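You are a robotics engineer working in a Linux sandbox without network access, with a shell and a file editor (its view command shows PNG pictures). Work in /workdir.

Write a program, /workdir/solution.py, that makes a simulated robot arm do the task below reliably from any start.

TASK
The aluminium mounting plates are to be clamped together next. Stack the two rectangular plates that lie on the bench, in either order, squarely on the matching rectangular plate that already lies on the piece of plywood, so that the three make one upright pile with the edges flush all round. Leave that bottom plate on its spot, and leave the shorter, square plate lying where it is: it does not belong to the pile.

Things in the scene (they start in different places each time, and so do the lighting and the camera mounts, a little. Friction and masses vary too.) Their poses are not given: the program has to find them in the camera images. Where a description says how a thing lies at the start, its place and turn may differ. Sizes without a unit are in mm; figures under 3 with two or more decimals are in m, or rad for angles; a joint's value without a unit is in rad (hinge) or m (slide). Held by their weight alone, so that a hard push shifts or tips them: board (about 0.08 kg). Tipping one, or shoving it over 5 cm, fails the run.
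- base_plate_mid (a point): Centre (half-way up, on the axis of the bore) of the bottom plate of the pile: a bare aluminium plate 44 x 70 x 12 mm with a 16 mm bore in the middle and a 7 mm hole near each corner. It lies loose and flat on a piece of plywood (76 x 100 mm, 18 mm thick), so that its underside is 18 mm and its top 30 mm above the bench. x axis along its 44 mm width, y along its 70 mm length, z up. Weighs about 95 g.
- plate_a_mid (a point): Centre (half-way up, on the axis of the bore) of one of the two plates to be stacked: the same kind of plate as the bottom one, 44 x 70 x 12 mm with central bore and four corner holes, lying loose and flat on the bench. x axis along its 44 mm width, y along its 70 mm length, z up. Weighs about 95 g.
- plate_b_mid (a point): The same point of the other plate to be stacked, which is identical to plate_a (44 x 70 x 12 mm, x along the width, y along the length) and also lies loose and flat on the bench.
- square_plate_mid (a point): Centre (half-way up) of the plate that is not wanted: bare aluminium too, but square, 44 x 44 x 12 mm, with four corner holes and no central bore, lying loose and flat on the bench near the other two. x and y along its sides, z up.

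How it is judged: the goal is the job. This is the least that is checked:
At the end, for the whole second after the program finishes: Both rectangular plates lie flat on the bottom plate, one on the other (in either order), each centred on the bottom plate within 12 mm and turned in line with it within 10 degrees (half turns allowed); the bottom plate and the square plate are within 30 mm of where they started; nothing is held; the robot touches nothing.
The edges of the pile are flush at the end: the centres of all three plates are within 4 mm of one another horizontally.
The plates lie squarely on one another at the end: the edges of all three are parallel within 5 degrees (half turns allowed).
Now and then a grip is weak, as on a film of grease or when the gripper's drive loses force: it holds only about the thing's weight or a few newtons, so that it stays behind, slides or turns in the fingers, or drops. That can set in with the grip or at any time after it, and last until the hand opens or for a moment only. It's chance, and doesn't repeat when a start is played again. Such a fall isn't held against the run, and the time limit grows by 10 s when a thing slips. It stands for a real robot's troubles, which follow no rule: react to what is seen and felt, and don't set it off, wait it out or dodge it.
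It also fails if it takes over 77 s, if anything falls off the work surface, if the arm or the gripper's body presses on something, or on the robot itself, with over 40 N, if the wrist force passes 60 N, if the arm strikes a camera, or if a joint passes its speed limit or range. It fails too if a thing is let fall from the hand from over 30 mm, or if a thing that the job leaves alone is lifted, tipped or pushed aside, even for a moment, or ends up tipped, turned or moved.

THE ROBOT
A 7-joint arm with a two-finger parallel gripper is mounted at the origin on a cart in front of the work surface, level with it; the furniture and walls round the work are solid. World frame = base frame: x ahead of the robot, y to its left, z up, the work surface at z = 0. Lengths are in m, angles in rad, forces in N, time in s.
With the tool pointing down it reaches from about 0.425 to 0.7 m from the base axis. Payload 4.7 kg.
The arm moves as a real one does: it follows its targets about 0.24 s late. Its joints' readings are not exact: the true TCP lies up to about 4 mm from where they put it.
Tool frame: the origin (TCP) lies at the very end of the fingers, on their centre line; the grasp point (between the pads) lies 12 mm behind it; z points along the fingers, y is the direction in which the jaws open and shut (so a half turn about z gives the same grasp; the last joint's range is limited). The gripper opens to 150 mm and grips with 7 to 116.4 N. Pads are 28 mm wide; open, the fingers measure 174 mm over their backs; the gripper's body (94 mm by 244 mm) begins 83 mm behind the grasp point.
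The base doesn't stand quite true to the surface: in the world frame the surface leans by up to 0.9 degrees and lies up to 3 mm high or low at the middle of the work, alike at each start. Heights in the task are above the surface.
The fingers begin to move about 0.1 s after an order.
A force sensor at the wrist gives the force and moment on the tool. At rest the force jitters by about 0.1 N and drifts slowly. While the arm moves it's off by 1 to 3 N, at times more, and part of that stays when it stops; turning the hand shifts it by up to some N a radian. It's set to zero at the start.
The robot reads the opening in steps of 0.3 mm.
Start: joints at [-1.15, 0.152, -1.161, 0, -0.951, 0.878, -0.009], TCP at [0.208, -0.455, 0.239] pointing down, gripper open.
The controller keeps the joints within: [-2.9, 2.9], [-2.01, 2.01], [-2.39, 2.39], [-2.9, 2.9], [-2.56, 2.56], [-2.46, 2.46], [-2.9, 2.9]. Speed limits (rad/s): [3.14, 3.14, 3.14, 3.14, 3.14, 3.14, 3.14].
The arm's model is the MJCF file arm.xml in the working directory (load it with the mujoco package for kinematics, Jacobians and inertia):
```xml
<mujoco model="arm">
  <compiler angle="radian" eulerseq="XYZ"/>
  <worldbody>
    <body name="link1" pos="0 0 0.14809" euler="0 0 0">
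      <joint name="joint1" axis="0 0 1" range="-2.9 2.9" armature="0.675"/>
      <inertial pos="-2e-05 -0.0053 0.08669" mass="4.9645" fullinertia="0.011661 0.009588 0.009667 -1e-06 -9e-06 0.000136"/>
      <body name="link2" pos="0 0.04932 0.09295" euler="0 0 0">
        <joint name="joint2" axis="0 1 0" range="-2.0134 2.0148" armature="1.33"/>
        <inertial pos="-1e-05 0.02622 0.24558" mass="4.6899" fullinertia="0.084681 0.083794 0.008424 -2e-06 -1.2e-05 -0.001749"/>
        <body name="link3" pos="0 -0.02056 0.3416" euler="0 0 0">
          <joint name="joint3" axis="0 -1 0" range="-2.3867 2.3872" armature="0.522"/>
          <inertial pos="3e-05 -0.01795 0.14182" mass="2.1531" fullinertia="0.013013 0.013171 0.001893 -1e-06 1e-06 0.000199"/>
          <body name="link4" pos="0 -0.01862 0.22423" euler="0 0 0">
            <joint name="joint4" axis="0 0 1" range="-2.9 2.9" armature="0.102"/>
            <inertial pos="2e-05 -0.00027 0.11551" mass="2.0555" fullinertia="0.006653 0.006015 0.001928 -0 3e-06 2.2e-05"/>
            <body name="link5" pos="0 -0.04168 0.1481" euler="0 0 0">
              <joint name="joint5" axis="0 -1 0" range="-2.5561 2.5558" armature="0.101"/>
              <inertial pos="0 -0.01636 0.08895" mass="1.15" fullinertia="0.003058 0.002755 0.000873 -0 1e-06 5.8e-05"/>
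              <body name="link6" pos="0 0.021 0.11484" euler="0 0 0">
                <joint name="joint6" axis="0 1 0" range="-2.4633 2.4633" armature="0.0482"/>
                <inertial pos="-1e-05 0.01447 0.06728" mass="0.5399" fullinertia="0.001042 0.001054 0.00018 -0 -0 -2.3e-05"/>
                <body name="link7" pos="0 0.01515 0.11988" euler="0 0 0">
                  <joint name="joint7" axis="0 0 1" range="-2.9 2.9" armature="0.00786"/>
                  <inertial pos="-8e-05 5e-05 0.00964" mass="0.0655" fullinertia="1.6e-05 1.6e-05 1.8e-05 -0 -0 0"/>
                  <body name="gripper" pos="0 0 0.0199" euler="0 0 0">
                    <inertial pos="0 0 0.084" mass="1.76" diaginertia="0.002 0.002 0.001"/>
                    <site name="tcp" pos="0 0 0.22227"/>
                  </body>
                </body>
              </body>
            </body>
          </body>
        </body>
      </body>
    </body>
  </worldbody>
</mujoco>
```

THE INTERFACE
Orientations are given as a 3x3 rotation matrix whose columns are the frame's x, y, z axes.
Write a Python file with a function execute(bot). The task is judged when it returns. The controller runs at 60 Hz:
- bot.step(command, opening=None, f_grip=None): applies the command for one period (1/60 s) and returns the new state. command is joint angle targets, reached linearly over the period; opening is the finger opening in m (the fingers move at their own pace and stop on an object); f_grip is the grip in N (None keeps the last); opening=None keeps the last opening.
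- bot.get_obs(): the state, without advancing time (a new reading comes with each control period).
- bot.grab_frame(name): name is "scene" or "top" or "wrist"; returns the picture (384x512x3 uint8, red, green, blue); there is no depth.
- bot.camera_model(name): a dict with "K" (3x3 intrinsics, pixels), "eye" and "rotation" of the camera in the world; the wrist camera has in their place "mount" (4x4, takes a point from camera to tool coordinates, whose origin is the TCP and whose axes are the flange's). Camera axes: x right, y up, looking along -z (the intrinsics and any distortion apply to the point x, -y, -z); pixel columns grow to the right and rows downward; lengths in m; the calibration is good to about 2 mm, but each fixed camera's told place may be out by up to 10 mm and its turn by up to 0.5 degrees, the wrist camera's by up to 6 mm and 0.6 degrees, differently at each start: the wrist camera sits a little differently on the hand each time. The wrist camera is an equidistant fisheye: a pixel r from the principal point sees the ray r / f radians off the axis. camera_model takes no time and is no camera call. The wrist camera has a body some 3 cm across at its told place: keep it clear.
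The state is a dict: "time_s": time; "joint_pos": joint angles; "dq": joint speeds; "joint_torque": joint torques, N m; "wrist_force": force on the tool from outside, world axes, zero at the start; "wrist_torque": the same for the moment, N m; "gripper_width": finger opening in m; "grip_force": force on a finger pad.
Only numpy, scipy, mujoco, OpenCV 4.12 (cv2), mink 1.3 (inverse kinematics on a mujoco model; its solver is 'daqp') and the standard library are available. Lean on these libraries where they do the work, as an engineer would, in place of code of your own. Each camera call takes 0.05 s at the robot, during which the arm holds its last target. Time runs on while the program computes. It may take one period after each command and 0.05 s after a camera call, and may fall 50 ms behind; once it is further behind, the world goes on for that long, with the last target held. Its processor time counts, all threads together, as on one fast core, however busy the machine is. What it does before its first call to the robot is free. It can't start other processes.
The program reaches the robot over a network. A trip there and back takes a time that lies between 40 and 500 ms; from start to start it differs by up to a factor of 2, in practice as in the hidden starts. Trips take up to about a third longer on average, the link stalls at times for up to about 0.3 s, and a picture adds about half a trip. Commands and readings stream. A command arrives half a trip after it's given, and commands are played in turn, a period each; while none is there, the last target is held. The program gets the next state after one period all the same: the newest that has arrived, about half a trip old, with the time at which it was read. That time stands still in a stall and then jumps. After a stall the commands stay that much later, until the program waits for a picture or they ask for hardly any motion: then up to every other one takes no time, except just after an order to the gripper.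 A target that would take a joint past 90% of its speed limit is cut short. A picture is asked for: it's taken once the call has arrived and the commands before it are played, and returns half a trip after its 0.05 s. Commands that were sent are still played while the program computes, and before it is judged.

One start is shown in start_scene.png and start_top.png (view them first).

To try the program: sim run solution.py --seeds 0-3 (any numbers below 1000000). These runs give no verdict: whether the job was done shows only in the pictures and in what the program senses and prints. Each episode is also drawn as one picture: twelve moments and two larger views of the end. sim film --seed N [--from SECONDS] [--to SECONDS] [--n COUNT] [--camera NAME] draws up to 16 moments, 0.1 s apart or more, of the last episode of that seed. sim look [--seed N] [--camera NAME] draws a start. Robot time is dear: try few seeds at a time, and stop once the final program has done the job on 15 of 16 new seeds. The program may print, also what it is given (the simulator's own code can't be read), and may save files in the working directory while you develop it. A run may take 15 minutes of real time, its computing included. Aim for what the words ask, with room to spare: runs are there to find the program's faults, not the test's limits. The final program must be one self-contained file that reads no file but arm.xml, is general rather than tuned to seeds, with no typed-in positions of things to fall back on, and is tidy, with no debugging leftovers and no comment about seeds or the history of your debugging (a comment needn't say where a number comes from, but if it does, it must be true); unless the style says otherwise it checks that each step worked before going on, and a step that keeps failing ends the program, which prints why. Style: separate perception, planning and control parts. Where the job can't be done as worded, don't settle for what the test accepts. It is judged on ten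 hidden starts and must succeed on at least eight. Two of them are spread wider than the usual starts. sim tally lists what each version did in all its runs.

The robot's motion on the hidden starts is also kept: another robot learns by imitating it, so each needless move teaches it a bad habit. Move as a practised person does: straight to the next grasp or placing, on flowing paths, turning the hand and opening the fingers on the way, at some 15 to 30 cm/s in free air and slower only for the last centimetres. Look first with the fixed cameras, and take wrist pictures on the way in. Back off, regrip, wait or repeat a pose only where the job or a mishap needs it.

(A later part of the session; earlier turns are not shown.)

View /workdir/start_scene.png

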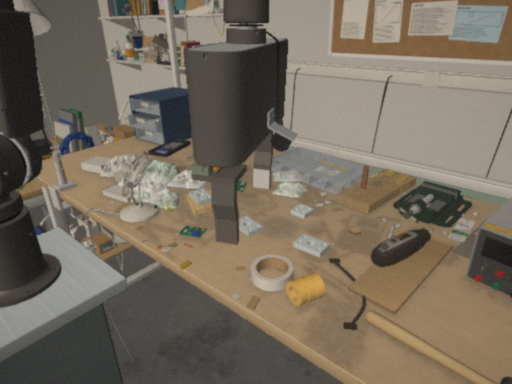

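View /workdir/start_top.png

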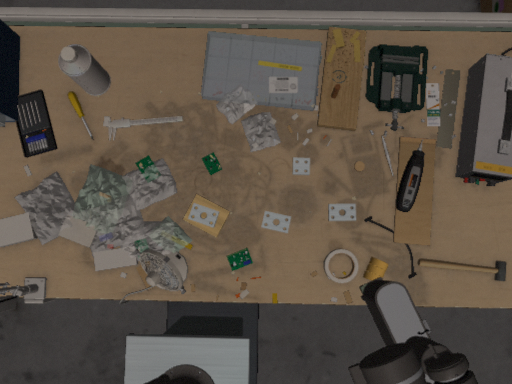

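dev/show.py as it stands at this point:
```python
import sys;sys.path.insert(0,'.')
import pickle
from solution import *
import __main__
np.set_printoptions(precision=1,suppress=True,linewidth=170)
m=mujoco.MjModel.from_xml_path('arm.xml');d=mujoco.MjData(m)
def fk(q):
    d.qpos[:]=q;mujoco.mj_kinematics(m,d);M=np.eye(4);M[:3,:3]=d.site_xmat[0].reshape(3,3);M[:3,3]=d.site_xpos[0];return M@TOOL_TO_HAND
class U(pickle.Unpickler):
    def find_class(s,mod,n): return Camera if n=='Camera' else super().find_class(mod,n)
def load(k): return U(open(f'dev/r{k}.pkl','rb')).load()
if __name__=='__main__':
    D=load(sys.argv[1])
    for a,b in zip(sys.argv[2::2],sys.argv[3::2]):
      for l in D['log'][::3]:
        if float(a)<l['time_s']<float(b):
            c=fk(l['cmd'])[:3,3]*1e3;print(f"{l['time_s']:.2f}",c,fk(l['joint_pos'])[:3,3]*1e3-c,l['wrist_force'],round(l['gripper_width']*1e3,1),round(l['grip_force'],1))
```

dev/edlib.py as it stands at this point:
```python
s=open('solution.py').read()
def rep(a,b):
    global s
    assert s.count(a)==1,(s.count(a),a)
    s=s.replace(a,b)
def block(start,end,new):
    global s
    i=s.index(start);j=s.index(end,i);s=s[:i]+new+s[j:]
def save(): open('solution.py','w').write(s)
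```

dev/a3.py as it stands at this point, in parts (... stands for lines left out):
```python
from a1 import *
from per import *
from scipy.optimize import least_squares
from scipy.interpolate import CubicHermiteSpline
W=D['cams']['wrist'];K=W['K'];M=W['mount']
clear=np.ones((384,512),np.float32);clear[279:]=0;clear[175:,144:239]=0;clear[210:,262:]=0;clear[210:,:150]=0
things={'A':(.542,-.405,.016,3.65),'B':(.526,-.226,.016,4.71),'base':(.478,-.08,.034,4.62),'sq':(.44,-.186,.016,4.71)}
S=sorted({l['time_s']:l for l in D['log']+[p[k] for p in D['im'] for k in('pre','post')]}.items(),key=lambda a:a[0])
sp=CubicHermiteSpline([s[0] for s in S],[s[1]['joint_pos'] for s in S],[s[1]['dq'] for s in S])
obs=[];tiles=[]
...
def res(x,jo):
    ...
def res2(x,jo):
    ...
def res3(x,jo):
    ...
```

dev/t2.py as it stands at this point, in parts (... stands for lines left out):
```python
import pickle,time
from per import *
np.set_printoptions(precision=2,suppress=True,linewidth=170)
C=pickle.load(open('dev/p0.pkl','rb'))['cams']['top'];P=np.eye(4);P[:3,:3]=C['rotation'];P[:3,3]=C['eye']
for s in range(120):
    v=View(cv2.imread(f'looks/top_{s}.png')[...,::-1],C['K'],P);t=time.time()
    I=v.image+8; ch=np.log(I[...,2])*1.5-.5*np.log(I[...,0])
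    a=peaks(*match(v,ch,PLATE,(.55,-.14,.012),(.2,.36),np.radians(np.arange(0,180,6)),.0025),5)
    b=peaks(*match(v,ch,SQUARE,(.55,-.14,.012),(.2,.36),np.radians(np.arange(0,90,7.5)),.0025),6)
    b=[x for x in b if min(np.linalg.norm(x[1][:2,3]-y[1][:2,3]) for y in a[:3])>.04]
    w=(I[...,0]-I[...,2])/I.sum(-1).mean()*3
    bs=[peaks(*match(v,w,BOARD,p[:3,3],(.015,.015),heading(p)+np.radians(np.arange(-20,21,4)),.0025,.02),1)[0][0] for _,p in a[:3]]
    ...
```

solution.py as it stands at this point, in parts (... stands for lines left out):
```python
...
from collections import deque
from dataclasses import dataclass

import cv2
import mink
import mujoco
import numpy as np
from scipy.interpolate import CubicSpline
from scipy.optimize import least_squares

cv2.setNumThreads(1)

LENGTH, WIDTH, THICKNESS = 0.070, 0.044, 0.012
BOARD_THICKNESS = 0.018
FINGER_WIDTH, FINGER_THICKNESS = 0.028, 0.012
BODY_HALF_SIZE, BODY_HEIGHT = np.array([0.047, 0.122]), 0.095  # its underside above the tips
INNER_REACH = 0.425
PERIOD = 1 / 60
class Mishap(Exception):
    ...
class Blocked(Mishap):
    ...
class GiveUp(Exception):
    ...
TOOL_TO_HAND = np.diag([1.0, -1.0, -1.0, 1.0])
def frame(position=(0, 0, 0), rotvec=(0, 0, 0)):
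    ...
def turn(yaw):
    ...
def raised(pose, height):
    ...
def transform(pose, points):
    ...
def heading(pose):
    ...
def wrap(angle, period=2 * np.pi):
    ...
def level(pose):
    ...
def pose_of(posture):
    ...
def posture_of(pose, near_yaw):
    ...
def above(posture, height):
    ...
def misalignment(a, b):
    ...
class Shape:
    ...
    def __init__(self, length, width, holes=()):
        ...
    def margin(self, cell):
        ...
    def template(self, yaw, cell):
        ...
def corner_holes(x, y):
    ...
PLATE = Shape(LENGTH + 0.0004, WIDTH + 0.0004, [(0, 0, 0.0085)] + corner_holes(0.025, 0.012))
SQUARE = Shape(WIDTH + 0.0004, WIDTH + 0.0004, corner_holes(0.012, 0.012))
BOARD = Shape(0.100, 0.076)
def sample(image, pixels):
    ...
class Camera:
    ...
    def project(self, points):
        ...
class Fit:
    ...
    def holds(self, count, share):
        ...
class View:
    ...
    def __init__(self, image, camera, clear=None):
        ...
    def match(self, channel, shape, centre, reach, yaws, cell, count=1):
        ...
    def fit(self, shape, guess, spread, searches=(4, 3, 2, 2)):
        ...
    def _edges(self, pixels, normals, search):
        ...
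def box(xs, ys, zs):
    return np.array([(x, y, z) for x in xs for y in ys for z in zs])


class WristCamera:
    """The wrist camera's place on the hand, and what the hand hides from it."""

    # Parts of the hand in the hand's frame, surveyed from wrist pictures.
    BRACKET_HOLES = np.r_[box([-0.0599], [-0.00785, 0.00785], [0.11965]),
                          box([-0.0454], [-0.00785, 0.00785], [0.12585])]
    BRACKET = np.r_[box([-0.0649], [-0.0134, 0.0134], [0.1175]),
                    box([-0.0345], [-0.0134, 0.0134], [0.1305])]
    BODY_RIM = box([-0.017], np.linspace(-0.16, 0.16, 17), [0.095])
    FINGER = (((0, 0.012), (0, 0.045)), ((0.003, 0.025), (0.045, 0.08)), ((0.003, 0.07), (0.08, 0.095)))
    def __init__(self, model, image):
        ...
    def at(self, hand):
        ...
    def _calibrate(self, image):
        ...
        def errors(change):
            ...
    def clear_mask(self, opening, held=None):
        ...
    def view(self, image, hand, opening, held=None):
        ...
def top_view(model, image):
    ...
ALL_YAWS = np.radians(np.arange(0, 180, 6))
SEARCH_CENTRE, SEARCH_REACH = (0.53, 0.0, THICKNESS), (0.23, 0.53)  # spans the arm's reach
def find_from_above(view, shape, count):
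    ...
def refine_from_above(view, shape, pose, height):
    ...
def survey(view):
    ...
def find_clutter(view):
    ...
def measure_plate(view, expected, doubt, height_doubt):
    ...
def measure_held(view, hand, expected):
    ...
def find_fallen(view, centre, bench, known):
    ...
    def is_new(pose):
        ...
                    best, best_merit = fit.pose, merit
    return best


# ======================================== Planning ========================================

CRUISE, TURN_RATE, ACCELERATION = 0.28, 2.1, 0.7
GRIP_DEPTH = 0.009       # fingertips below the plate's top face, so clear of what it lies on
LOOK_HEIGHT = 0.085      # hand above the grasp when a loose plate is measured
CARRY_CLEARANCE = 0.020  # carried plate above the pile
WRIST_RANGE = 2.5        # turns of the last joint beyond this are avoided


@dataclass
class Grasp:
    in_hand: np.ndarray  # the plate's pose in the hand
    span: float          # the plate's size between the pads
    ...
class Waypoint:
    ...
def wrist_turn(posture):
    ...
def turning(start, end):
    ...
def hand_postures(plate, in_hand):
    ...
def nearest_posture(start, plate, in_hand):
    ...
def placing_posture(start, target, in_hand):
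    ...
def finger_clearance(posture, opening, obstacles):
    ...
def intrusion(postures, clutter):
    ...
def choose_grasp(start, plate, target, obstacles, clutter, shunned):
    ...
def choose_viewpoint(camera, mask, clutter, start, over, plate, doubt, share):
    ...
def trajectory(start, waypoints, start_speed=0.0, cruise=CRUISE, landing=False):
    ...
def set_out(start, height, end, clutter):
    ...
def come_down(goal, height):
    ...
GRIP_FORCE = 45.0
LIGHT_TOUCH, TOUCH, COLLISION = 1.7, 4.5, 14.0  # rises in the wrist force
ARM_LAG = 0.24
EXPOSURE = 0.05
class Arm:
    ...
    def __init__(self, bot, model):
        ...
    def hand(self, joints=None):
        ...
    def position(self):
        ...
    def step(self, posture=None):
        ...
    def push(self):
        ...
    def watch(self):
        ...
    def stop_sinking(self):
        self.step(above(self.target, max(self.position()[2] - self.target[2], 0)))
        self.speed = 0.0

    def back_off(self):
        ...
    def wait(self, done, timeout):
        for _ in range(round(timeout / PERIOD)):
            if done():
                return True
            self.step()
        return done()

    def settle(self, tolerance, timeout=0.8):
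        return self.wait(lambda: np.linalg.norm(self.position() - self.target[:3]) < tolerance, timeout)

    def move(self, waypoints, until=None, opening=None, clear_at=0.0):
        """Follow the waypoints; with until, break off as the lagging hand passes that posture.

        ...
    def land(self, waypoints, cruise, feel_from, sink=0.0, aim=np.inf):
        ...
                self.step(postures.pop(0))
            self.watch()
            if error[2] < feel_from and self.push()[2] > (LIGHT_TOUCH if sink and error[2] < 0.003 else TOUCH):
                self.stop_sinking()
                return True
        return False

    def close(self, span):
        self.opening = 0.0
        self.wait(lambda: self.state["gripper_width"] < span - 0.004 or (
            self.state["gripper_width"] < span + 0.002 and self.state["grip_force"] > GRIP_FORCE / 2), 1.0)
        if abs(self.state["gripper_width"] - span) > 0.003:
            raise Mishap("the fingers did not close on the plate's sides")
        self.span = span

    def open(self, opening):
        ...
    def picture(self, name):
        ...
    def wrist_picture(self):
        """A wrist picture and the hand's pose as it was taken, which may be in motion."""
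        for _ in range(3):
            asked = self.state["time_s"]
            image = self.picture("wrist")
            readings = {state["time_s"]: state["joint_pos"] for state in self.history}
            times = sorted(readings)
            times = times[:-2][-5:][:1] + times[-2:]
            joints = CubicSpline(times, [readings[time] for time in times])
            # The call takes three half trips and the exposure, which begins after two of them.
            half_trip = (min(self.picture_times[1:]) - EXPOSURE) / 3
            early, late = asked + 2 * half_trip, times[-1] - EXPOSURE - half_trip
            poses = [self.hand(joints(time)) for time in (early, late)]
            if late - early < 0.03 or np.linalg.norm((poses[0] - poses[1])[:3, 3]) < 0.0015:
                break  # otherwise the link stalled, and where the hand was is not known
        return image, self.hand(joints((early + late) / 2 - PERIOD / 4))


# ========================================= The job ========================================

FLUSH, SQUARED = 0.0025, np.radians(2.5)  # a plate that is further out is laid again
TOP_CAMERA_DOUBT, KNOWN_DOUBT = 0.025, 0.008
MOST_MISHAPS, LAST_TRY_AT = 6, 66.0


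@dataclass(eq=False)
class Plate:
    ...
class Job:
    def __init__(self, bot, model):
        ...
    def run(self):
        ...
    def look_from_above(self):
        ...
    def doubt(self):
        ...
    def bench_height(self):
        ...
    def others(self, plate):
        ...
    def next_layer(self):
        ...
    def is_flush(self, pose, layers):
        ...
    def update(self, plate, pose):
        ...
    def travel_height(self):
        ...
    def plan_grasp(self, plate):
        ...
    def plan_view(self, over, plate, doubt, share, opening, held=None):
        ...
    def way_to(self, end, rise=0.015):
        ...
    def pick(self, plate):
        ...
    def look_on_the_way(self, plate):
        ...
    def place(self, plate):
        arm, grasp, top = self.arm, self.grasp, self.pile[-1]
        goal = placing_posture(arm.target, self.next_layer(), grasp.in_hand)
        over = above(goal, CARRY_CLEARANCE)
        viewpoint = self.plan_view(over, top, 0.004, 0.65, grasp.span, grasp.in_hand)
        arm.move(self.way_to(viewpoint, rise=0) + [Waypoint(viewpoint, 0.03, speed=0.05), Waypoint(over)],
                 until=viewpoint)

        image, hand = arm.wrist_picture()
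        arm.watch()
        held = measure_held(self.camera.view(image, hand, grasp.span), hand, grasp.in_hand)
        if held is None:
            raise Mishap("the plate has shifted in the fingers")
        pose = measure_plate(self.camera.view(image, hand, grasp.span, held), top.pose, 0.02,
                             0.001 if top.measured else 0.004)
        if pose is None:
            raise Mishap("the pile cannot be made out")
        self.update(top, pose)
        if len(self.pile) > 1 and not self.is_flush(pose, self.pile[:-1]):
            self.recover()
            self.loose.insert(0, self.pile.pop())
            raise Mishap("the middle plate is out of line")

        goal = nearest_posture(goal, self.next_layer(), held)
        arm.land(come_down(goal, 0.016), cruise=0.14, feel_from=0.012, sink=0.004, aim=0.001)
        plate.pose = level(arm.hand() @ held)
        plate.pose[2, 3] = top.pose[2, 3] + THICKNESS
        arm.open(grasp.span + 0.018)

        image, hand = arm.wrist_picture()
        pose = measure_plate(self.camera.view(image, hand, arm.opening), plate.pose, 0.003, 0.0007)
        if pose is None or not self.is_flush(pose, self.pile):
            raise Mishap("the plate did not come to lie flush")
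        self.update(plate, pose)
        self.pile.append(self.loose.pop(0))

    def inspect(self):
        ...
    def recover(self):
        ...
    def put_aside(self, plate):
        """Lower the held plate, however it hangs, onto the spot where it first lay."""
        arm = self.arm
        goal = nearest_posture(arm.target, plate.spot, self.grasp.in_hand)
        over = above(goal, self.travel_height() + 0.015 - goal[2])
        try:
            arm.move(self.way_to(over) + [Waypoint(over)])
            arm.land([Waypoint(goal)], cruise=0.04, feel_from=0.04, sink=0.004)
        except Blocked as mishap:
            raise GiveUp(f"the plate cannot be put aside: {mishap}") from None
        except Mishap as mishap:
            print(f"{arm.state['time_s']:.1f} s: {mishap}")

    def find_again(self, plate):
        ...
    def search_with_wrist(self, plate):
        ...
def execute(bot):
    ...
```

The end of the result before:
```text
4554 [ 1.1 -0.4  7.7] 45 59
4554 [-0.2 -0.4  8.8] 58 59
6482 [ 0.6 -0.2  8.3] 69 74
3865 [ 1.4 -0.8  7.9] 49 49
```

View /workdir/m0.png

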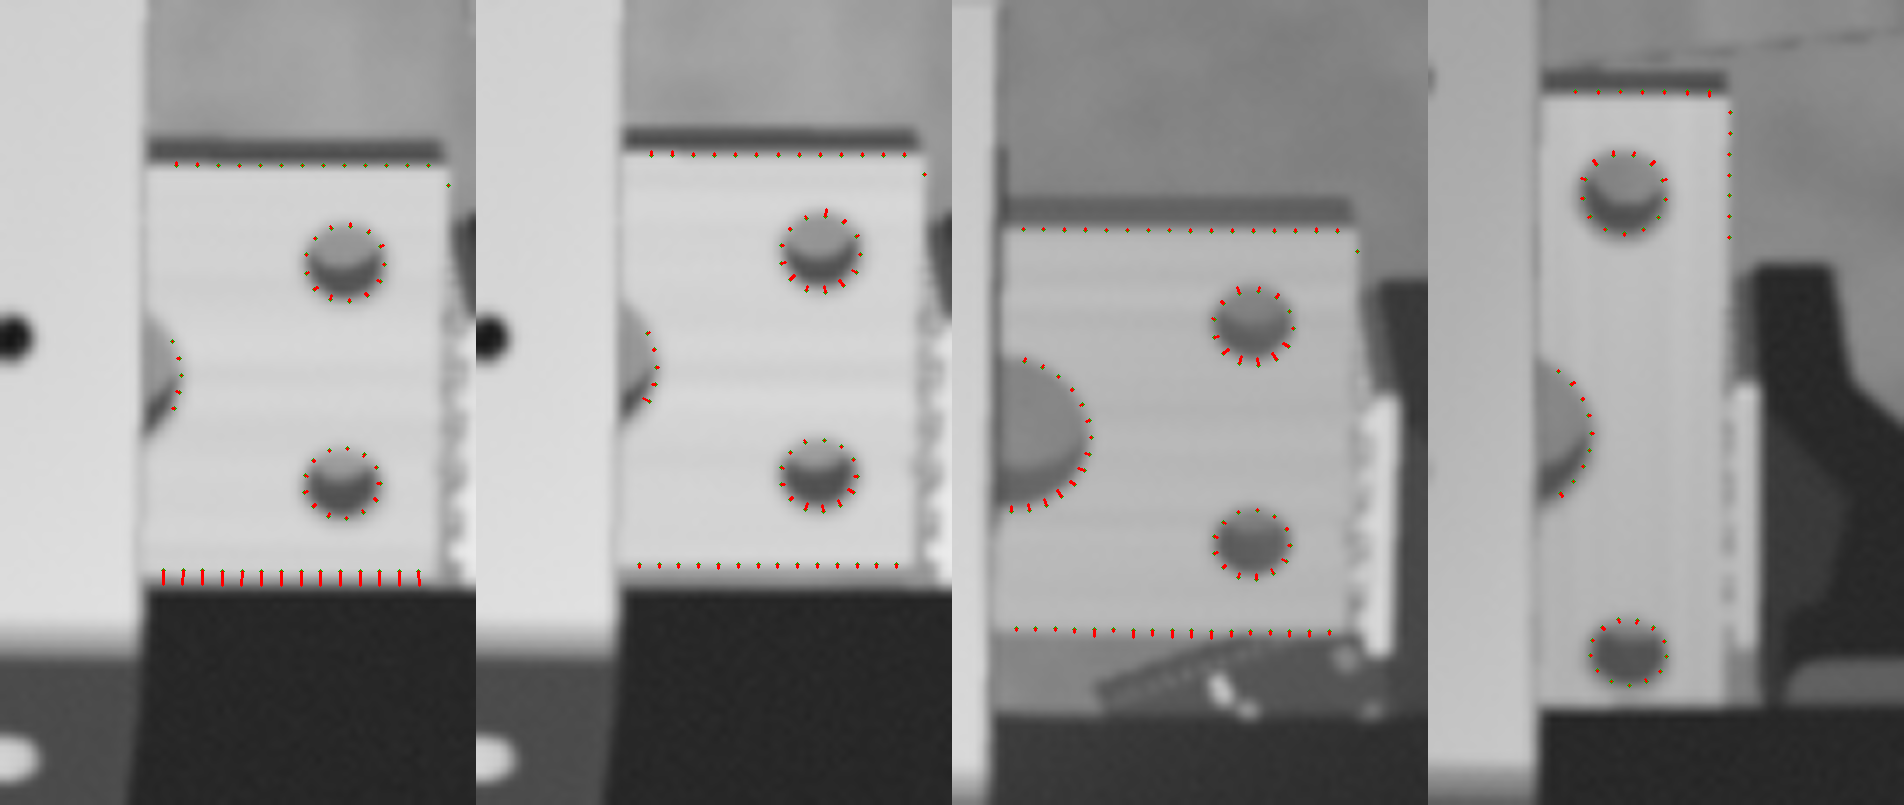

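```bash
cd /workdir; cat > dev/t10.py <<'E'
from show import *
C=pickle.load(open('dev/p0.pkl','rb'))['cams'];R=[]
for s in range(40):
    im=cv2.imread(f'looks/wrist_{s}.png')[...,::-1];w=WristCamera(C['wrist'],im)
    col=im[255:300,300:312].astype(float).mean((1,2));v=255+np.argmin(col[2:]-col[:-2])+1;R.append((w,v))
def res(x):
    o=[]
    for w,v in R:
        p=w.at(np.eye(4)).project(box([x[0]],np.linspace(.0,-.1,21),[x[1]]));o.append(np.interp(306,p[:,0],p[:,1])-v)
    return o
r=least_squares(res,[-.017,.095],loss='soft_l1');print(r.x*1e3,np.array(r.fun),np.array(res([-.017,.095])))
E
python dev/t10.py
```

```text
[-34.9 152.4] [ 1.9 -0.5 -0.9 -0.2  3.5  0.7 -0.1 -0.5 -2.9  1.3  0.7  0.6 -1.3 -0.6  0.9 -3.  -3.2 -2.3 -3.3 -2.2  1.1  0.7  2.  -3.2  0.6  0.4 -2.8  3.3  0.1  1.2  1.4 -0.3 -2.1
 -0.8 -1.6  3.1  2.8  1.  -1.4  2.5] [-17.6 -17.5 -19.3 -17.  -10.7 -12.  -18.2 -16.7 -19.4 -16.1 -16.2 -17.8 -17.1 -18.3 -17.7 -18.1 -21.6 -16.6 -22.8 -18.6 -15.5 -14.6 -15.4 -21.3 -11.6 -17.2 -21.7 -12.8
 -13.5 -18.5 -16.6 -14.8 -18.3 -12.9 -19.5 -14.6 -13.1 -14.7 -19.8 -12.8]
```

```bash
cd /workdir; sed -i 's/linspace(.0,-.1,21)/linspace(.0,.1,21)/' dev/t10.py; python dev/t10.py
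```

```text
[-28.4 114.5] [ 0.3  1.  -0.4 -0.3  0.6 -0.7 -0.2 -0.1 -0.6  0.6  0.3  0.   0.  -0.5  0.4  0.3 -0.8  0.2 -1.2 -0.1  1.   0.9  0.3 -1.  -0.4  1.1 -0.9  1.  -0.1  0.6 -0.1 -0.9 -0.1
 -1.1  0.   0.3  0.1  0.8 -0.5  0.2] [-0.9  0.4 -1.4 -0.1  2.9  2.5 -0.7  0.3 -0.8  0.6  0.2 -0.6  0.6 -0.8 -0.4  0.6 -2.2  1.5 -3.2 -0.2  1.4  2.   0.3 -2.1  2.7  0.3 -2.5  2.2  2.1 -1.  -0.4  1.2  0.1
  2.3 -1.   0.4  1.4  1.5 -1.5  1.9]
```

```bash
cd /workdir; cat > dev/ed5.py <<'E'
from edlib import *
rep("box([-0.017], np.linspace(-0.16, 0.16, 17), [0.095])","box([-0.0286], np.linspace(-0.13, 0.13, 17), [0.1145])")
rep("max(self.position()[2] - self.target[2], 0)))","max(self.position()[2] - self.target[2] - 0.001, 0)))")
block("    def settle(","    def move(",'''    def settle(self):
        """Wait until the hand has caught up with its target and is still."""
        def still():
            before = self.hand(self.history[-6]["joint_pos"])[:3, 3]
            return (np.linalg.norm(self.position() - self.target[:3]) < 0.005
                    and np.linalg.norm(self.position() - before) < 0.001)
        self.wait(still, 1.2)

''')
s=__import__('edlib')
import re
s.s=re.sub(r"settle\(0\.\d+\)","settle()",s.s)
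block("    def land(","    def close(",'''    def land(self, waypoints, cruise, feel_from, laying=False):
        """Follow waypoints that end going down, and stop at a touch; says whether there was one.

        A touch is felt for from feel_from above the end.  When laying a plate down, the last
        millimetres wait until the hand is right over the spot, and the lightest touch counts.
        """
        postures = list(trajectory(self.target, waypoints, self.speed, cruise, landing=True))
        goal, patience = postures[-1], round(0.7 / PERIOD)
        postures += [goal] * round((0.9 if laying else ARM_LAG) / PERIOD)
        while postures:
            error = self.position() - goal[:3]
            astray = np.hypot(*error[:2]) if laying and postures[0][2] < goal[2] + 0.003 else 0
            if astray > 0.001 and patience:
                patience -= 1
                self.step()
            elif astray > 0.004:
                self.back_off()
                raise Blocked("something keeps the hand off the spot")
            else:
                self.step(postures.pop(0))
            self.watch()
            if error[2] < feel_from and self.push()[2] > (LIGHT_TOUCH if laying and error[2] < 0.004 else TOUCH):
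                self.stop_sinking()
                return True
            if error[2] < 0.0005:
                break
        return False

''')
rep("arm.land(come_down(goal, 0.016), cruise=0.14, feel_from=0.012, sink=0.004, aim=0.001)","arm.land(come_down(above(goal, -PRESS), 0.017), cruise=0.14, feel_from=0.013, laying=True)")
rep("cruise=0.04, feel_from=0.04, sink=0.004)","cruise=0.04, feel_from=0.04, laying=True)")
rep("WRIST_RANGE = 2.5 ","PRESS = 0.0012           # aimed below the expected touch; pressing harder drags the plate\nWRIST_RANGE = 2.5 ")
rep("from scipy.interpolate import CubicSpline","from scipy.interpolate import CubicHermiteSpline")
block('            asked = self.state["time_s"]','            poses = [self.hand',''' \
           before = self.state
            image = self.picture("wrist")
            states = before, self.state
            asked, answered = before["time_s"], max(self.state["time_s"], before["time_s"] + EXPOSURE)
            joints = CubicHermiteSpline([asked, answered], [state["joint_pos"] for state in states],
                                        [state["dq"] for state in states])
            # The call takes three half trips and the exposure, which begins after two of them.
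            half_trip = (min(self.picture_times[1:]) - EXPOSURE) / 3
            early, late = asked + 2 * half_trip, answered - EXPOSURE - half_trip
''')
rep("0.0025, np.radians(2.5)","0.0027, np.radians(2.7)")
save()
E
PYTHONPATH=dev python dev/ed5.py; cat solution.py dev/tail.py > devrun.py; sim run devrun.py --seeds 5-9
```

```text
seed 5: stopped at 18.71 s: the program stopped with an error, or used up its computing time (18.71 s, 0.3 s of it while the program computed)
  peaks (forces smoothed over 0.04 s; joint_speed as a share of its limit): {'wrist_N': 7.37, 'joint_speed': 0.22}
  printed:
    Traceback (most recent call last):
      File "/workdir/devrun.py", line 1030, in execute
        a.move([Waypoint(above(a.target,.04),.03),Waypoint(np.r_[.35,-.42,.2,a.target[3]-.7,0,0])]);a.settle(.03)
                                                                                                    ~~~~~~~~^^^^^
    TypeError: Arm.settle() takes 1 positional argument but 2 were given
       mount [-74.5  19.6 206.1] [ -78.8  -22.2 -202.4] [297.3 256.3 189.5]
       2.3 measure_plate [ 595.6 -332.6   15.5] d=[ 4.5 -0.1  3.5] -0.1 164 164
       3.8 land False [-0.9 -3.1  3.4]
       6.4 measure_held [ 1.4 -0.3  7.5] d=[ 1.2 -0.3 -0.9] 0.1 45 45
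       6.4 measure_plate [490.4  57.4  33.4] d=[-3.2  1.9 -0.1] -0.5 115 116
       8.4 land False [ 0.1 -0.   0.4]
       8.7 measure_plate [490.6  57.5  44.8] d=[ 0.2  0.1 -0.6] -0.1 62 64
       9.9 measure_plate [ 518.8 -117.9   14.9] d=[-3.4  2.4 -0.6] -0.3 186 186
       11.2 land False [-0.1  0.   1.9]
       12.9 measure_held [-0.1 -0.4  7.8] d=[-0.2 -0.4 -0.9] 0.1 45 45
       12.9 measure_plate [491.8  57.8  44.5] d=[ 1.2  0.4 -0.3] -0.0 120 120
       14.5 land True [1.3 0.5 3. ]
       14.8 measure_plate [492.1  58.   56.4] d=[ 0.5  0.2 -0.1] -0.1 76 78
       16.1 measure_plate [491.5  58.   56.4] d=[-0.6  0.  -0. ] -0.1 161 161
    Stacked: centres within 1.5 mm, edges within 0.2 degrees.
       done at 16.1083
       id 4554
seed 6: stopped at 19.29 s: the program stopped with an error, or used up its computing time (19.29 s, 0.33 s of it while the program computed)
  peaks (forces smoothed over 0.04 s; joint_speed as a share of its limit): {'wrist_N': 7.77, 'joint_speed': 0.19}
  printed:
    Traceback (most recent call last):
      File "/workdir/devrun.py", line 1030, in execute
        a.move([Waypoint(above(a.target,.04),.03),Waypoint(np.r_[.35,-.42,.2,a.target[3]-.7,0,0])]);a.settle(.03)
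                                                                                                    ~~~~~~~~^^^^^
    TypeError: Arm.settle() takes 1 positional argument but 2 were given
       mount [-78.9  19.3 199.5] [ -78.8  -22.2 -202.4] [297.3 256.3 189.5]
       2.0 measure_plate [ 464.5 -307.6   15.8] d=[3.7 4.1 3.8] -0.8 150 150
       3.5 land False [-2.  -1.9  2.5]
       6.0 measure_held [ 0.9 -0.6  9.1] d=[ 0.8 -0.6  0.5] 0.2 57 59
       6.0 measure_plate [486.4  30.4  33.6] d=[ 0.5 -0.1 -0.2] -0.3 111 111
       8.1 land True [ 0.2 -0.   0.6]
       8.4 measure_plate [487.4  30.4  45.7] d=[ 0.8 -0.   0.1] -0.1 78 78
       10.0 measure_plate [ 578.4 -237.1   16.5] d=[-1.   1.   0.7] -0.6 186 186
       11.3 land False [-0.3  0.5  2.8]
       13.7 measure_held [-1.1 -0.6  8.3] d=[-1.  -0.6 -0.2] 0.1 58 60
       13.7 measure_plate [487.9  30.3  46. ] d=[ 0.4 -0.1  0.4] -0.4 110 110
       15.2 land True [ 0.1 -0.5  1.6]
       15.6 measure_plate [487.5  30.1  58.3] d=[1.  0.2 0.2] 0.6 77 78
       16.8 measure_plate [486.8  30.4  57.9] d=[-0.7  0.3 -0.3] 0.2 156 156
    Stacked: centres within 1.5 mm, edges within 1.2 degrees.
       done at 16.8167
       id 4202
seed 7: stopped at 17.64 s: the program stopped with an error, or used up its computing time (17.64 s, 0.35 s of it while the program computed)
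  peaks (forces smoothed over 0.04 s; joint_speed as a share of its limit): {'wrist_N': 6.35, 'joint_speed': 0.33}
  printed:
    Traceback (most recent call last):
      File "/workdir/devrun.py", line 1030, in execute
        a.move([Waypoint(above(a.target,.04),.03),Waypoint(np.r_[.35,-.42,.2,a.target[3]-.7,0,0])]);a.settle(.03)
                                                                                                    ~~~~~~~~^^^^^
    TypeError: Arm.settle() takes 1 positional argument but 2 were given
       mount [-78.7  23.2 202.6] [ -78.8  -22.2 -202.4] [297.3 256.3 189.5]
       2.6 measure_plate [ 564.8 -363.9   16. ] d=[0.1 1.7 4. ] -0.6 186 186
       3.9 land False [-1.9 -4.1  3.1]
       6.2 measure_held [-2.1 -0.1  8.2] d=[-0.7 -0.1 -0.2] 0.4 54 58
       6.2 measure_plate [ 552.1 -109.3   33. ] d=[ 1.9  0.5 -1. ] -0.3 162 163
       8.0 land True [0.3 0.2 1.1]
       8.3 measure_plate [ 552.8 -109.2   44.6] d=[ 0.4 -0.1 -0.4] -0.0 80 81
       9.5 measure_plate [ 484.8 -226.6   14.8] d=[ 1.   0.9 -1.3] -0.5 83 87
       10.6 land False [-0.1 -0.4  1.9]
       12.4 measure_held [0.6 0.1 8.9] d=[0.5 0.1 0.2] 0.0 44 53
       12.4 measure_plate [ 552.8 -108.9   44.9] d=[0.  0.3 0.3] 0.1 129 130
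       14.2 land False [0.3 0.5 0.4]
       14.5 measure_plate [ 552.4 -108.6   56.7] d=[ 0.1  0.2 -0.2] -0.1 75 75
       15.7 measure_plate [ 552.5 -108.6   57. ] d=[ 0.  -0.   0.3] 0.2 134 134
    Stacked: centres within 0.8 mm, edges within 0.1 degrees.
       done at 15.6833
       id 7512
seed 8: stopped at 17.73 s: the program stopped with an error, or used up its computing time (17.73 s, 0.35 s of it while the program computed)
  peaks (forces smoothed over 0.04 s; joint_speed as a share of its limit): {'wrist_N': 5.94, 'joint_speed': 0.4}
  printed:
    Traceback (most recent call last):
      File "/workdir/devrun.py", line 1030, in execute
        a.move([Waypoint(above(a.target,.04),.03),Waypoint(np.r_[.35,-.42,.2,a.target[3]-.7,0,0])]);a.settle(.03)
                                                                                                    ~~~~~~~~^^^^^
    TypeError: Arm.settle() takes 1 positional argument but 2 were given
       mount [-80.   23.3 202.6] [ -78.8  -22.2 -202.4] [297.3 256.3 189.5]
       2.6 measure_plate [ 450.9 -353.6   20.4] d=[2.6 7.3 8.4] -0.6 186 186
       3.7 land False [-1.8 -2.8  2.7]
       6.1 measure_held [-3.9 -0.1  6.9] d=[-1.  -0.1 -1.7] 0.1 58 59
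       6.1 measure_plate [ 515.8 -106.7   35.7] d=[-0.9  0.3 -2.7] -0.3 179 179
       7.6 land False [-0.  -0.2  0.5]
       8.0 measure_plate [ 516.1 -107.1   46.4] d=[ 0.3 -0.2 -1.3] 0.0 79 81
       9.3 measure_plate [ 401.1 -200.6   19.8] d=[-0.3  1.  -0.5] -0.4 83 85
       10.4 land False [-0.  -0.3  2.3]
       12.4 measure_held [-0.  -0.   6.5] d=[ 0.3 -0.  -2.2] -0.0 46 57
       12.4 measure_plate [ 516.1 -107.9   46.9] d=[ 0.  -0.7  0.5] 0.1 119 123
       14.2 land False [ 0.4 -0.4  0.5]
       14.6 measure_plate [ 516.3 -106.7   58.2] d=[ 0.1  0.4 -0.7] -0.0 79 81
       15.8 measure_plate [ 516.5 -107.    58.1] d=[ 0.1 -0.3 -0.1] 0.2 150 151
    Stacked: centres within 1.2 mm, edges within 0.1 degrees.
       done at 15.8167
       id 5629
seed 9: stopped at 19.10 s: the program stopped with an error, or used up its computing time (19.1 s, 0.3 s of it while the program computed)
  peaks (forces smoothed over 0.04 s; joint_speed as a share of its limit): {'wrist_N': 5.88, 'joint_speed': 0.58}
  printed:
    Traceback (most recent call last):
      File "/workdir/devrun.py", line 1030, in execute
        a.move([Waypoint(above(a.target,.04),.03),Waypoint(np.r_[.35,-.42,.2,a.target[3]-.7,0,0])]);a.settle(.03)
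                                                                                                    ~~~~~~~~^^^^^
    TypeError: Arm.settle() takes 1 positional argument but 2 were given
       mount [-79.   18.9 201.8] [ -78.8  -22.2 -202.4] [297.3 256.3 189.5]
       2.2 measure_plate [ 534.4 -289.2   13.7] d=[-5.1 -3.2  1.7] -0.1 148 150
       3.6 land False [-1.3 -2.5  2.6]
       6.5 measure_held [ 2.2 -0.3  8.5] d=[ 2.  -0.3 -0.1] 0.4 35 37
       6.5 measure_plate [570.7 -82.2  33.9] d=[-4.   3.2  2.2] 0.1 162 162
       8.4 land False [-0.   0.2  0.4]
       8.7 measure_plate [570.7 -80.8  45.5] d=[ 0.   1.2 -0.5] 0.3 62 63
       10.0 measure_plate [ 672.1 -203.1   11.8] d=[-4.4  2.6 -1.9] 0.9 42 93
       11.1 land False [0.3 0.1 2.4]
       12.8 measure_held [ 0.1 -0.2  8.8] d=[-0.  -0.2  0.2] 0.2 41 42
       12.8 measure_plate [571.  -80.4  45.2] d=[ 0.3  0.4 -0.3] 0.1 158 164
       15.4 land False [ 0.1 -0.1  0.5]
       15.7 measure_plate [570.6 -81.7  56.4] d=[-0.2  0.6 -0.8] -0.0 65 65
       17.1 measure_plate [571.  -81.5  55.6] d=[ 0.4  0.2 -0.9] -0.2 150 153
    Stacked: centres within 1.9 mm, edges within 0.6 degrees.
       done at 17.0833
       id 7291
seed 5 drawn, picture: /workdir/pics/film_15_5.png
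seed 6 drawn, picture: /workdir/pics/film_15_6.png
seed 7 drawn, picture: /workdir/pics/film_15_7.png
seed 8 drawn, picture: /workdir/pics/film_15_8.png
seed 9 drawn, picture: /workdir/pics/film_15_9.png
5 run
```

```bash
cd /workdir; sed -i 's/a.settle(.03)/a.settle()/; s/\[.35,-.42,.2,a.target\[3\]-.7,0,0\]/[.25,-.48,.22,a.target[3]-.8,0,0]/' dev/tail.py
cat > dev/ed6.py <<'E'
from edlib import *
rep('''        postures += [goal] * round((0.9 if laying else ARM_LAG) / PERIOD)
''','''        postures += [goal] * round(ARM_LAG / PERIOD)
        if laying:
            postures += [above(goal, -depth) for depth in np.arange(0, 0.004, 0.006 * PERIOD)]
''')
rep('''            if error[2] < 0.0005:
                break
''','')
rep('''millimetres wait until the hand is right over the spot, and the lightest touch counts.
''','''millimetres wait until the hand is right over the spot, the lightest touch counts, and
        the hand creeps on a little past the end until there is one.
''')
rep("GRIP_DEPTH = 0.009  ","GRIP_DEPTH = 0.0095 ")
save()
E
PYTHONPATH=dev python dev/ed6.py; wc -l solution.py
for s in $(seq 120 299); do p=$(sim look --seed $s --camera top | sed 's/picture: //'); mv $p looks/top_$s.png; done
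cat > dev/t11.py <<'E'
from show import *
C=pickle.load(open('dev/p0.pkl','rb'))['cams'];bad=[]
for s in range(300):
    v=top_view(C['top'],cv2.imread(f'looks/top_{s}.png')[...,::-1]);r=find_from_above(v,PLATE,4)
    if r[2][0]<.8 or r[3][0]>.49: print(s,[round(float(x[0]),2) for x in r],r[2][1][:2,3]*1e3)
    if r[2][0]<.8: bad.append(s)
T=[cv2.convertScaleAbs(cv2.resize(cv2.imread(f'looks/top_{s}.png')[90:170,215:305],None,fx=5,fy=5,interpolation=cv2.INTER_CUBIC),alpha=1.5) for s in bad]
for t,s in zip(T,bad):cv2.putText(t,str(s),(3,20),0,.7,(0,0,255),2)
while len(T)%4:T.append(T[0]*0)
cv2.imwrite('m0.png',np.vstack([np.hstack(T[i:i+4]) for i in range(0,len(T),4)]))
E
python dev/t11.py
```

View /workdir/m0.png

```text
992 solution.py
0 [0.94, 0.94, 0.92, 0.54] [ 527. -225.]
1 [0.95, 0.94, 0.93, 0.51] [ 524. -420.]
2 [0.95, 0.93, 0.92, 0.49] [ 632. -258.]
3 [0.94, 0.93, 0.93, 0.52] [485. -63.]
4 [0.93, 0.92, 0.9, 0.5] [479. -99.]
6 [0.91, 0.91, 0.89, 0.5] [515.  48.]
8 [0.94, 0.94, 0.89, 0.49] [ 410. -186.]
9 [0.94, 0.91, 0.61, 0.47] [ 686. -207.]
10 [0.94, 0.9, 0.9, 0.49] [ 482. -363.]
12 [0.92, 0.92, 0.89, 0.51] [ 530. -360.]
13 [0.94, 0.91, 0.89, 0.53] [ 638. -225.]
14 [0.93, 0.93, 0.92, 0.52] [ 551. -150.]
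15 [0.94, 0.91, 0.88, 0.51] [ 506. -423.]
16 [0.93, 0.92, 0.48, 0.45] [737. 444.]
17 [0.95, 0.93, 0.92, 0.51] [ 473. -156.]
20 [0.92, 0.91, 0.89, 0.53] [ 545. -192.]
21 [0.9, 0.87, 0.86, 0.5] [ 593. -243.]
23 [0.93, 0.93, 0.9, 0.5] [ 515. -303.]
24 [0.94, 0.92, 0.9, 0.5] [ 437. -129.]
25 [0.93, 0.87, 0.87, 0.53] [ 488. -366.]
29 [0.95, 0.93, 0.9, 0.5] [ 569. -153.]
30 [0.91, 0.9, 0.89, 0.49] [ 539. -318.]
31 [0.93, 0.92, 0.87, 0.52] [ 623. -246.]
32 [0.93, 0.93, 0.91, 0.51] [ 401. -198.]
35 [0.94, 0.93, 0.91, 0.51] [ 395. -285.]
36 [0.94, 0.91, 0.91, 0.5] [ 443. -357.]
38 [0.92, 0.92, 0.91, 0.49] [ 437. -225.]
39 [0.94, 0.93, 0.92, 0.49] [ 491. -300.]
41 [0.94, 0.94, 0.93, 0.49] [ 470. -411.]
43 [0.94, 0.93, 0.92, 0.51] [ 554. -171.]
44 [0.95, 0.91, 0.89, 0.52] [ 452. -321.]
45 [0.93, 0.92, 0.9, 0.52] [ 479. -375.]
46 [0.94, 0.94, 0.87, 0.49] [ 665. -315.]
47 [0.94, 0.91, 0.85, 0.49] [ 650. -315.]
49 [0.91, 0.91, 0.89, 0.49] [ 611. -273.]
51 [0.94, 0.91, 0.88, 0.5] [ 539. -240.]
52 [0.94, 0.91, 0.9, 0.56] [464. -54.]
54 [0.93, 0.92, 0.87, 0.5] [506.  33.]
55 [0.94, 0.91, 0.66, 0.5] [ 689. -183.]
56 [0.93, 0.93, 0.92, 0.5] [ 545. -417.]
58 [0.93, 0.93, 0.91, 0.5] [ 647. -252.]
59 [0.93, 0.93, 0.91, 0.5] [ 473. -423.]
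61 [0.94, 0.91, 0.83, 0.49] [ 641. -180.]
62 [0.94, 0.93, 0.88, 0.49] [ 608. -258.]
65 [0.94, 0.94, 0.91, 0.53] [ 461. -423.]
69 [0.92, 0.91, 0.86, 0.52] [ 635. -246.]
72 [0.94, 0.91, 0.87, 0.52] [626.  24.]
73 [0.93, 0.91, 0.91, 0.5] [ 452. -291.]
75 [0.93, 0.92, 0.88, 0.49] [ 551. -285.]
76 [0.95, 0.94, 0.92, 0.51] [554.  84.]
77 [0.91, 0.9, 0.86, 0.52] [ 566. -198.]
78 [0.95, 0.92, 0.91, 0.54] [ 434. -312.]
82 [0.91, 0.89, 0.88, 0.5] [ 479. -378.]
83 [0.94, 0.94, 0.92, 0.55] [ 464. -225.]
84 [0.95, 0.93, 0.93, 0.53] [506. -21.]
85 [0.93, 0.92, 0.9, 0.52] [ 566. -354.]
87 [0.94, 0.92, 0.91, 0.51] [587.  63.]
88 [0.93, 0.93, 0.92, 0.5] [ 518. -327.]
89 [0.95, 0.92, 0.89, 0.53] [ 629. -276.]
90 [0.94, 0.91, 0.9, 0.51] [ 485. -387.]
91 [0.92, 0.87, 0.87, 0.51] [ 707. -204.]
95 [0.93, 0.92, 0.92, 0.52] [521. -21.]
97 [0.94, 0.91, 0.9, 0.5] [ 401. -249.]
99 [0.93, 0.91, 0.87, 0.5] [ 524. -375.]
100 [0.94, 0.93, 0.9, 0.51] [ 548. -306.]
103 [0.93, 0.91, 0.82, 0.51] [ 632. -120.]
104 [0.95, 0.95, 0.94, 0.5] [ 464. -306.]
105 [0.88, 0.87, 0.85, 0.52] [ 626. -291.]
107 [0.93, 0.93, 0.92, 0.49] [ 500. -192.]
108 [0.95, 0.91, 0.9, 0.49] [635. -21.]
111 [0.94, 0.92, 0.92, 0.5] [ 539. -132.]
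115 [0.93, 0.91, 0.89, 0.5] [ 545. -366.]
118 [0.9, 0.89, 0.88, 0.51] [ 551. -297.]
123 [0.95, 0.93, 0.89, 0.53] [ 626. -363.]
124 [0.95, 0.91, 0.69, 0.47] [ 668. -219.]
126 [0.91, 0.87, 0.75, 0.53] [ 659. -135.]
127 [0.94, 0.9, 0.89, 0.52] [ 539. -414.]
128 [0.94, 0.94, 0.9, 0.51] [ 632. -300.]
129 [0.93, 0.92, 0.91, 0.53] [ 497. -201.]
137 [0.92, 0.9, 0.89, 0.52] [ 488. -447.]
138 [0.95, 0.92, 0.58, 0.49] [ 674. -177.]
141 [0.93, 0.91, 0.88, 0.5] [ 473. -174.]
143 [0.93, 0.92, 0.89, 0.52] [ 506. -303.]
146 [0.94, 0.93, 0.9, 0.52] [ 443. -231.]
150 [0.95, 0.94, 0.91, 0.49] [ 476. -297.]
152 [0.94, 0.92, 0.92, 0.55] [536. -93.]
153 [0.92, 0.91, 0.91, 0.51] [533. -24.]
154 [0.95, 0.94, 0.92, 0.53] [ 536. -246.]
157 [0.9, 0.89, 0.89, 0.53] [ 638. -210.]
160 [0.93, 0.92, 0.84, 0.5] [ 623. -315.]
163 [0.96, 0.94, 0.92, 0.49] [ 527. -288.]
164 [0.94, 0.94, 0.92, 0.5] [ 464. -324.]
166 [0.95, 0.92, 0.87, 0.54] [ 491. -405.]
168 [0.93, 0.92, 0.71, 0.46] [ 698. -204.]
169 [0.94, 0.91, 0.9, 0.49] [ 515. -132.]
170 [0.93, 0.93, 0.92, 0.51] [ 440. -249.]
171 [0.94, 0.88, 0.85, 0.49] [ 644. -201.]
174 [0.94, 0.93, 0.93, 0.52] [ 404. -108.]
176 [0.92, 0.91, 0.9, 0.49] [ 596. -162.]
178 [0.93, 0.92, 0.89, 0.49] [ 521. -432.]
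181 [0.92, 0.9, 0.89, 0.52] [536. -12.]
184 [0.94, 0.92, 0.91, 0.5] [458. -30.]
188 [0.92, 0.88, 0.87, 0.54] [ 473. -330.]
189 [0.94, 0.93, 0.9, 0.5] [ 578. -273.]
190 [0.93, 0.92, 0.92, 0.5] [ 449. -306.]
192 [0.93, 0.92, 0.9, 0.5] [ 611. -300.]
193 [0.95, 0.91, 0.87, 0.5] [ 551. -261.]
194 [0.94, 0.92, 0.92, 0.49] [ 392. -297.]
195 [0.93, 0.93, 0.92, 0.49] [ 455. -174.]
196 [0.94, 0.91, 0.91, 0.5] [ 461. -315.]
198 [0.93, 0.92, 0.92, 0.5] [ 524. -327.]
199 [0.95, 0.95, 0.89, 0.52] [ 620. -234.]
202 [0.96, 0.93, 0.92, 0.51] [ 494. -300.]
203 [0.95, 0.93, 0.92, 0.5] [ 566. -189.]
204 [0.91, 0.91, 0.89, 0.53] [ 431. -291.]
205 [0.93, 0.89, 0.88, 0.52] [530. -36.]
206 [0.94, 0.9, 0.78, 0.45] [ 668. -180.]
208 [0.94, 0.91, 0.89, 0.5] [ 614. -327.]
209 [0.95, 0.92, 0.91, 0.49] [ 488. -180.]
210 [0.95, 0.91, 0.82, 0.51] [ 695. -204.]
211 [0.91, 0.9, 0.89, 0.5] [ 530. -150.]
213 [0.92, 0.91, 0.89, 0.51] [ 509. -444.]
214 [0.94, 0.9, 0.88, 0.52] [461. -81.]
217 [0.94, 0.91, 0.91, 0.51] [ 653. -240.]
218 [0.93, 0.91, 0.9, 0.49] [545. -42.]
219 [0.94, 0.93, 0.93, 0.53] [476. -78.]
220 [0.95, 0.94, 0.9, 0.5] [ 545. -330.]
222 [0.91, 0.89, 0.89, 0.5] [ 389. -189.]
227 [0.95, 0.93, 0.88, 0.52] [ 620. -327.]
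230 [0.95, 0.92, 0.9, 0.55] [ 383. -225.]
231 [0.93, 0.92, 0.91, 0.53] [ 479. -396.]
233 [0.94, 0.94, 0.91, 0.52] [ 596. -189.]
234 [0.93, 0.92, 0.91, 0.5] [ 572. -138.]
236 [0.95, 0.92, 0.89, 0.49] [ 575. -351.]
240 [0.95, 0.94, 0.92, 0.53] [539. -84.]
241 [0.93, 0.9, 0.89, 0.52] [ 605. -267.]
242 [0.95, 0.92, 0.92, 0.49] [ 464. -306.]
243 [0.93, 0.86, 0.86, 0.49] [ 623. -252.]
244 [0.94, 0.91, 0.64, 0.49] [ 671. -186.]
246 [0.95, 0.94, 0.88, 0.53] [ 521. -282.]
247 [0.96, 0.95, 0.93, 0.49] [ 524. -354.]
250 [0.96, 0.96, 0.93, 0.53] [455. -24.]
251 [0.94, 0.93, 0.88, 0.49] [ 605. -360.]
252 [0.93, 0.91, 0.9, 0.52] [452. -66.]
253 [0.92, 0.91, 0.75, 0.51] [ 668. -168.]
254 [0.96, 0.94, 0.91, 0.53] [512.  -9.]
258 [0.92, 0.89, 0.89, 0.53] [ 461. -207.]
261 [0.91, 0.9, 0.68, 0.47] [ 674. -201.]
262 [0.94, 0.92, 0.91, 0.49] [524. -27.]
264 [0.94, 0.92, 0.91, 0.5] [ 521. -297.]
266 [0.93, 0.92, 0.91, 0.54] [ 491. -288.]
272 [0.93, 0.92, 0.91, 0.53] [593.   9.]
273 [0.91, 0.91, 0.89, 0.52] [494. -42.]
276 [0.94, 0.93, 0.92, 0.5] [545. -63.]
277 [0.94, 0.93, 0.9, 0.5] [ 626. -258.]
278 [0.94, 0.89, 0.89, 0.5] [ 482. -396.]
279 [0.95, 0.92, 0.9, 0.5] [ 506. -384.]
280 [0.95, 0.92, 0.89, 0.5] [ 614. -261.]
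282 [0.95, 0.92, 0.9, 0.51] [611.  -3.]
283 [0.93, 0.93, 0.93, 0.49] [626. -27.]
286 [0.94, 0.91, 0.69, 0.53] [ 677. -186.]
287 [0.92, 0.92, 0.9, 0.51] [518. -60.]
288 [0.95, 0.93, 0.89, 0.5] [476.   9.]
289 [0.93, 0.92, 0.91, 0.51] [ 476. -411.]
293 [0.94, 0.89, 0.56, 0.51] [ 656. -174.]
295 [0.94, 0.9, 0.88, 0.53] [ 608. -210.]
297 [0.95, 0.91, 0.88, 0.54] [ 626. -258.]
299 [0.93, 0.91, 0.9, 0.53] [ 476. -321.]
```

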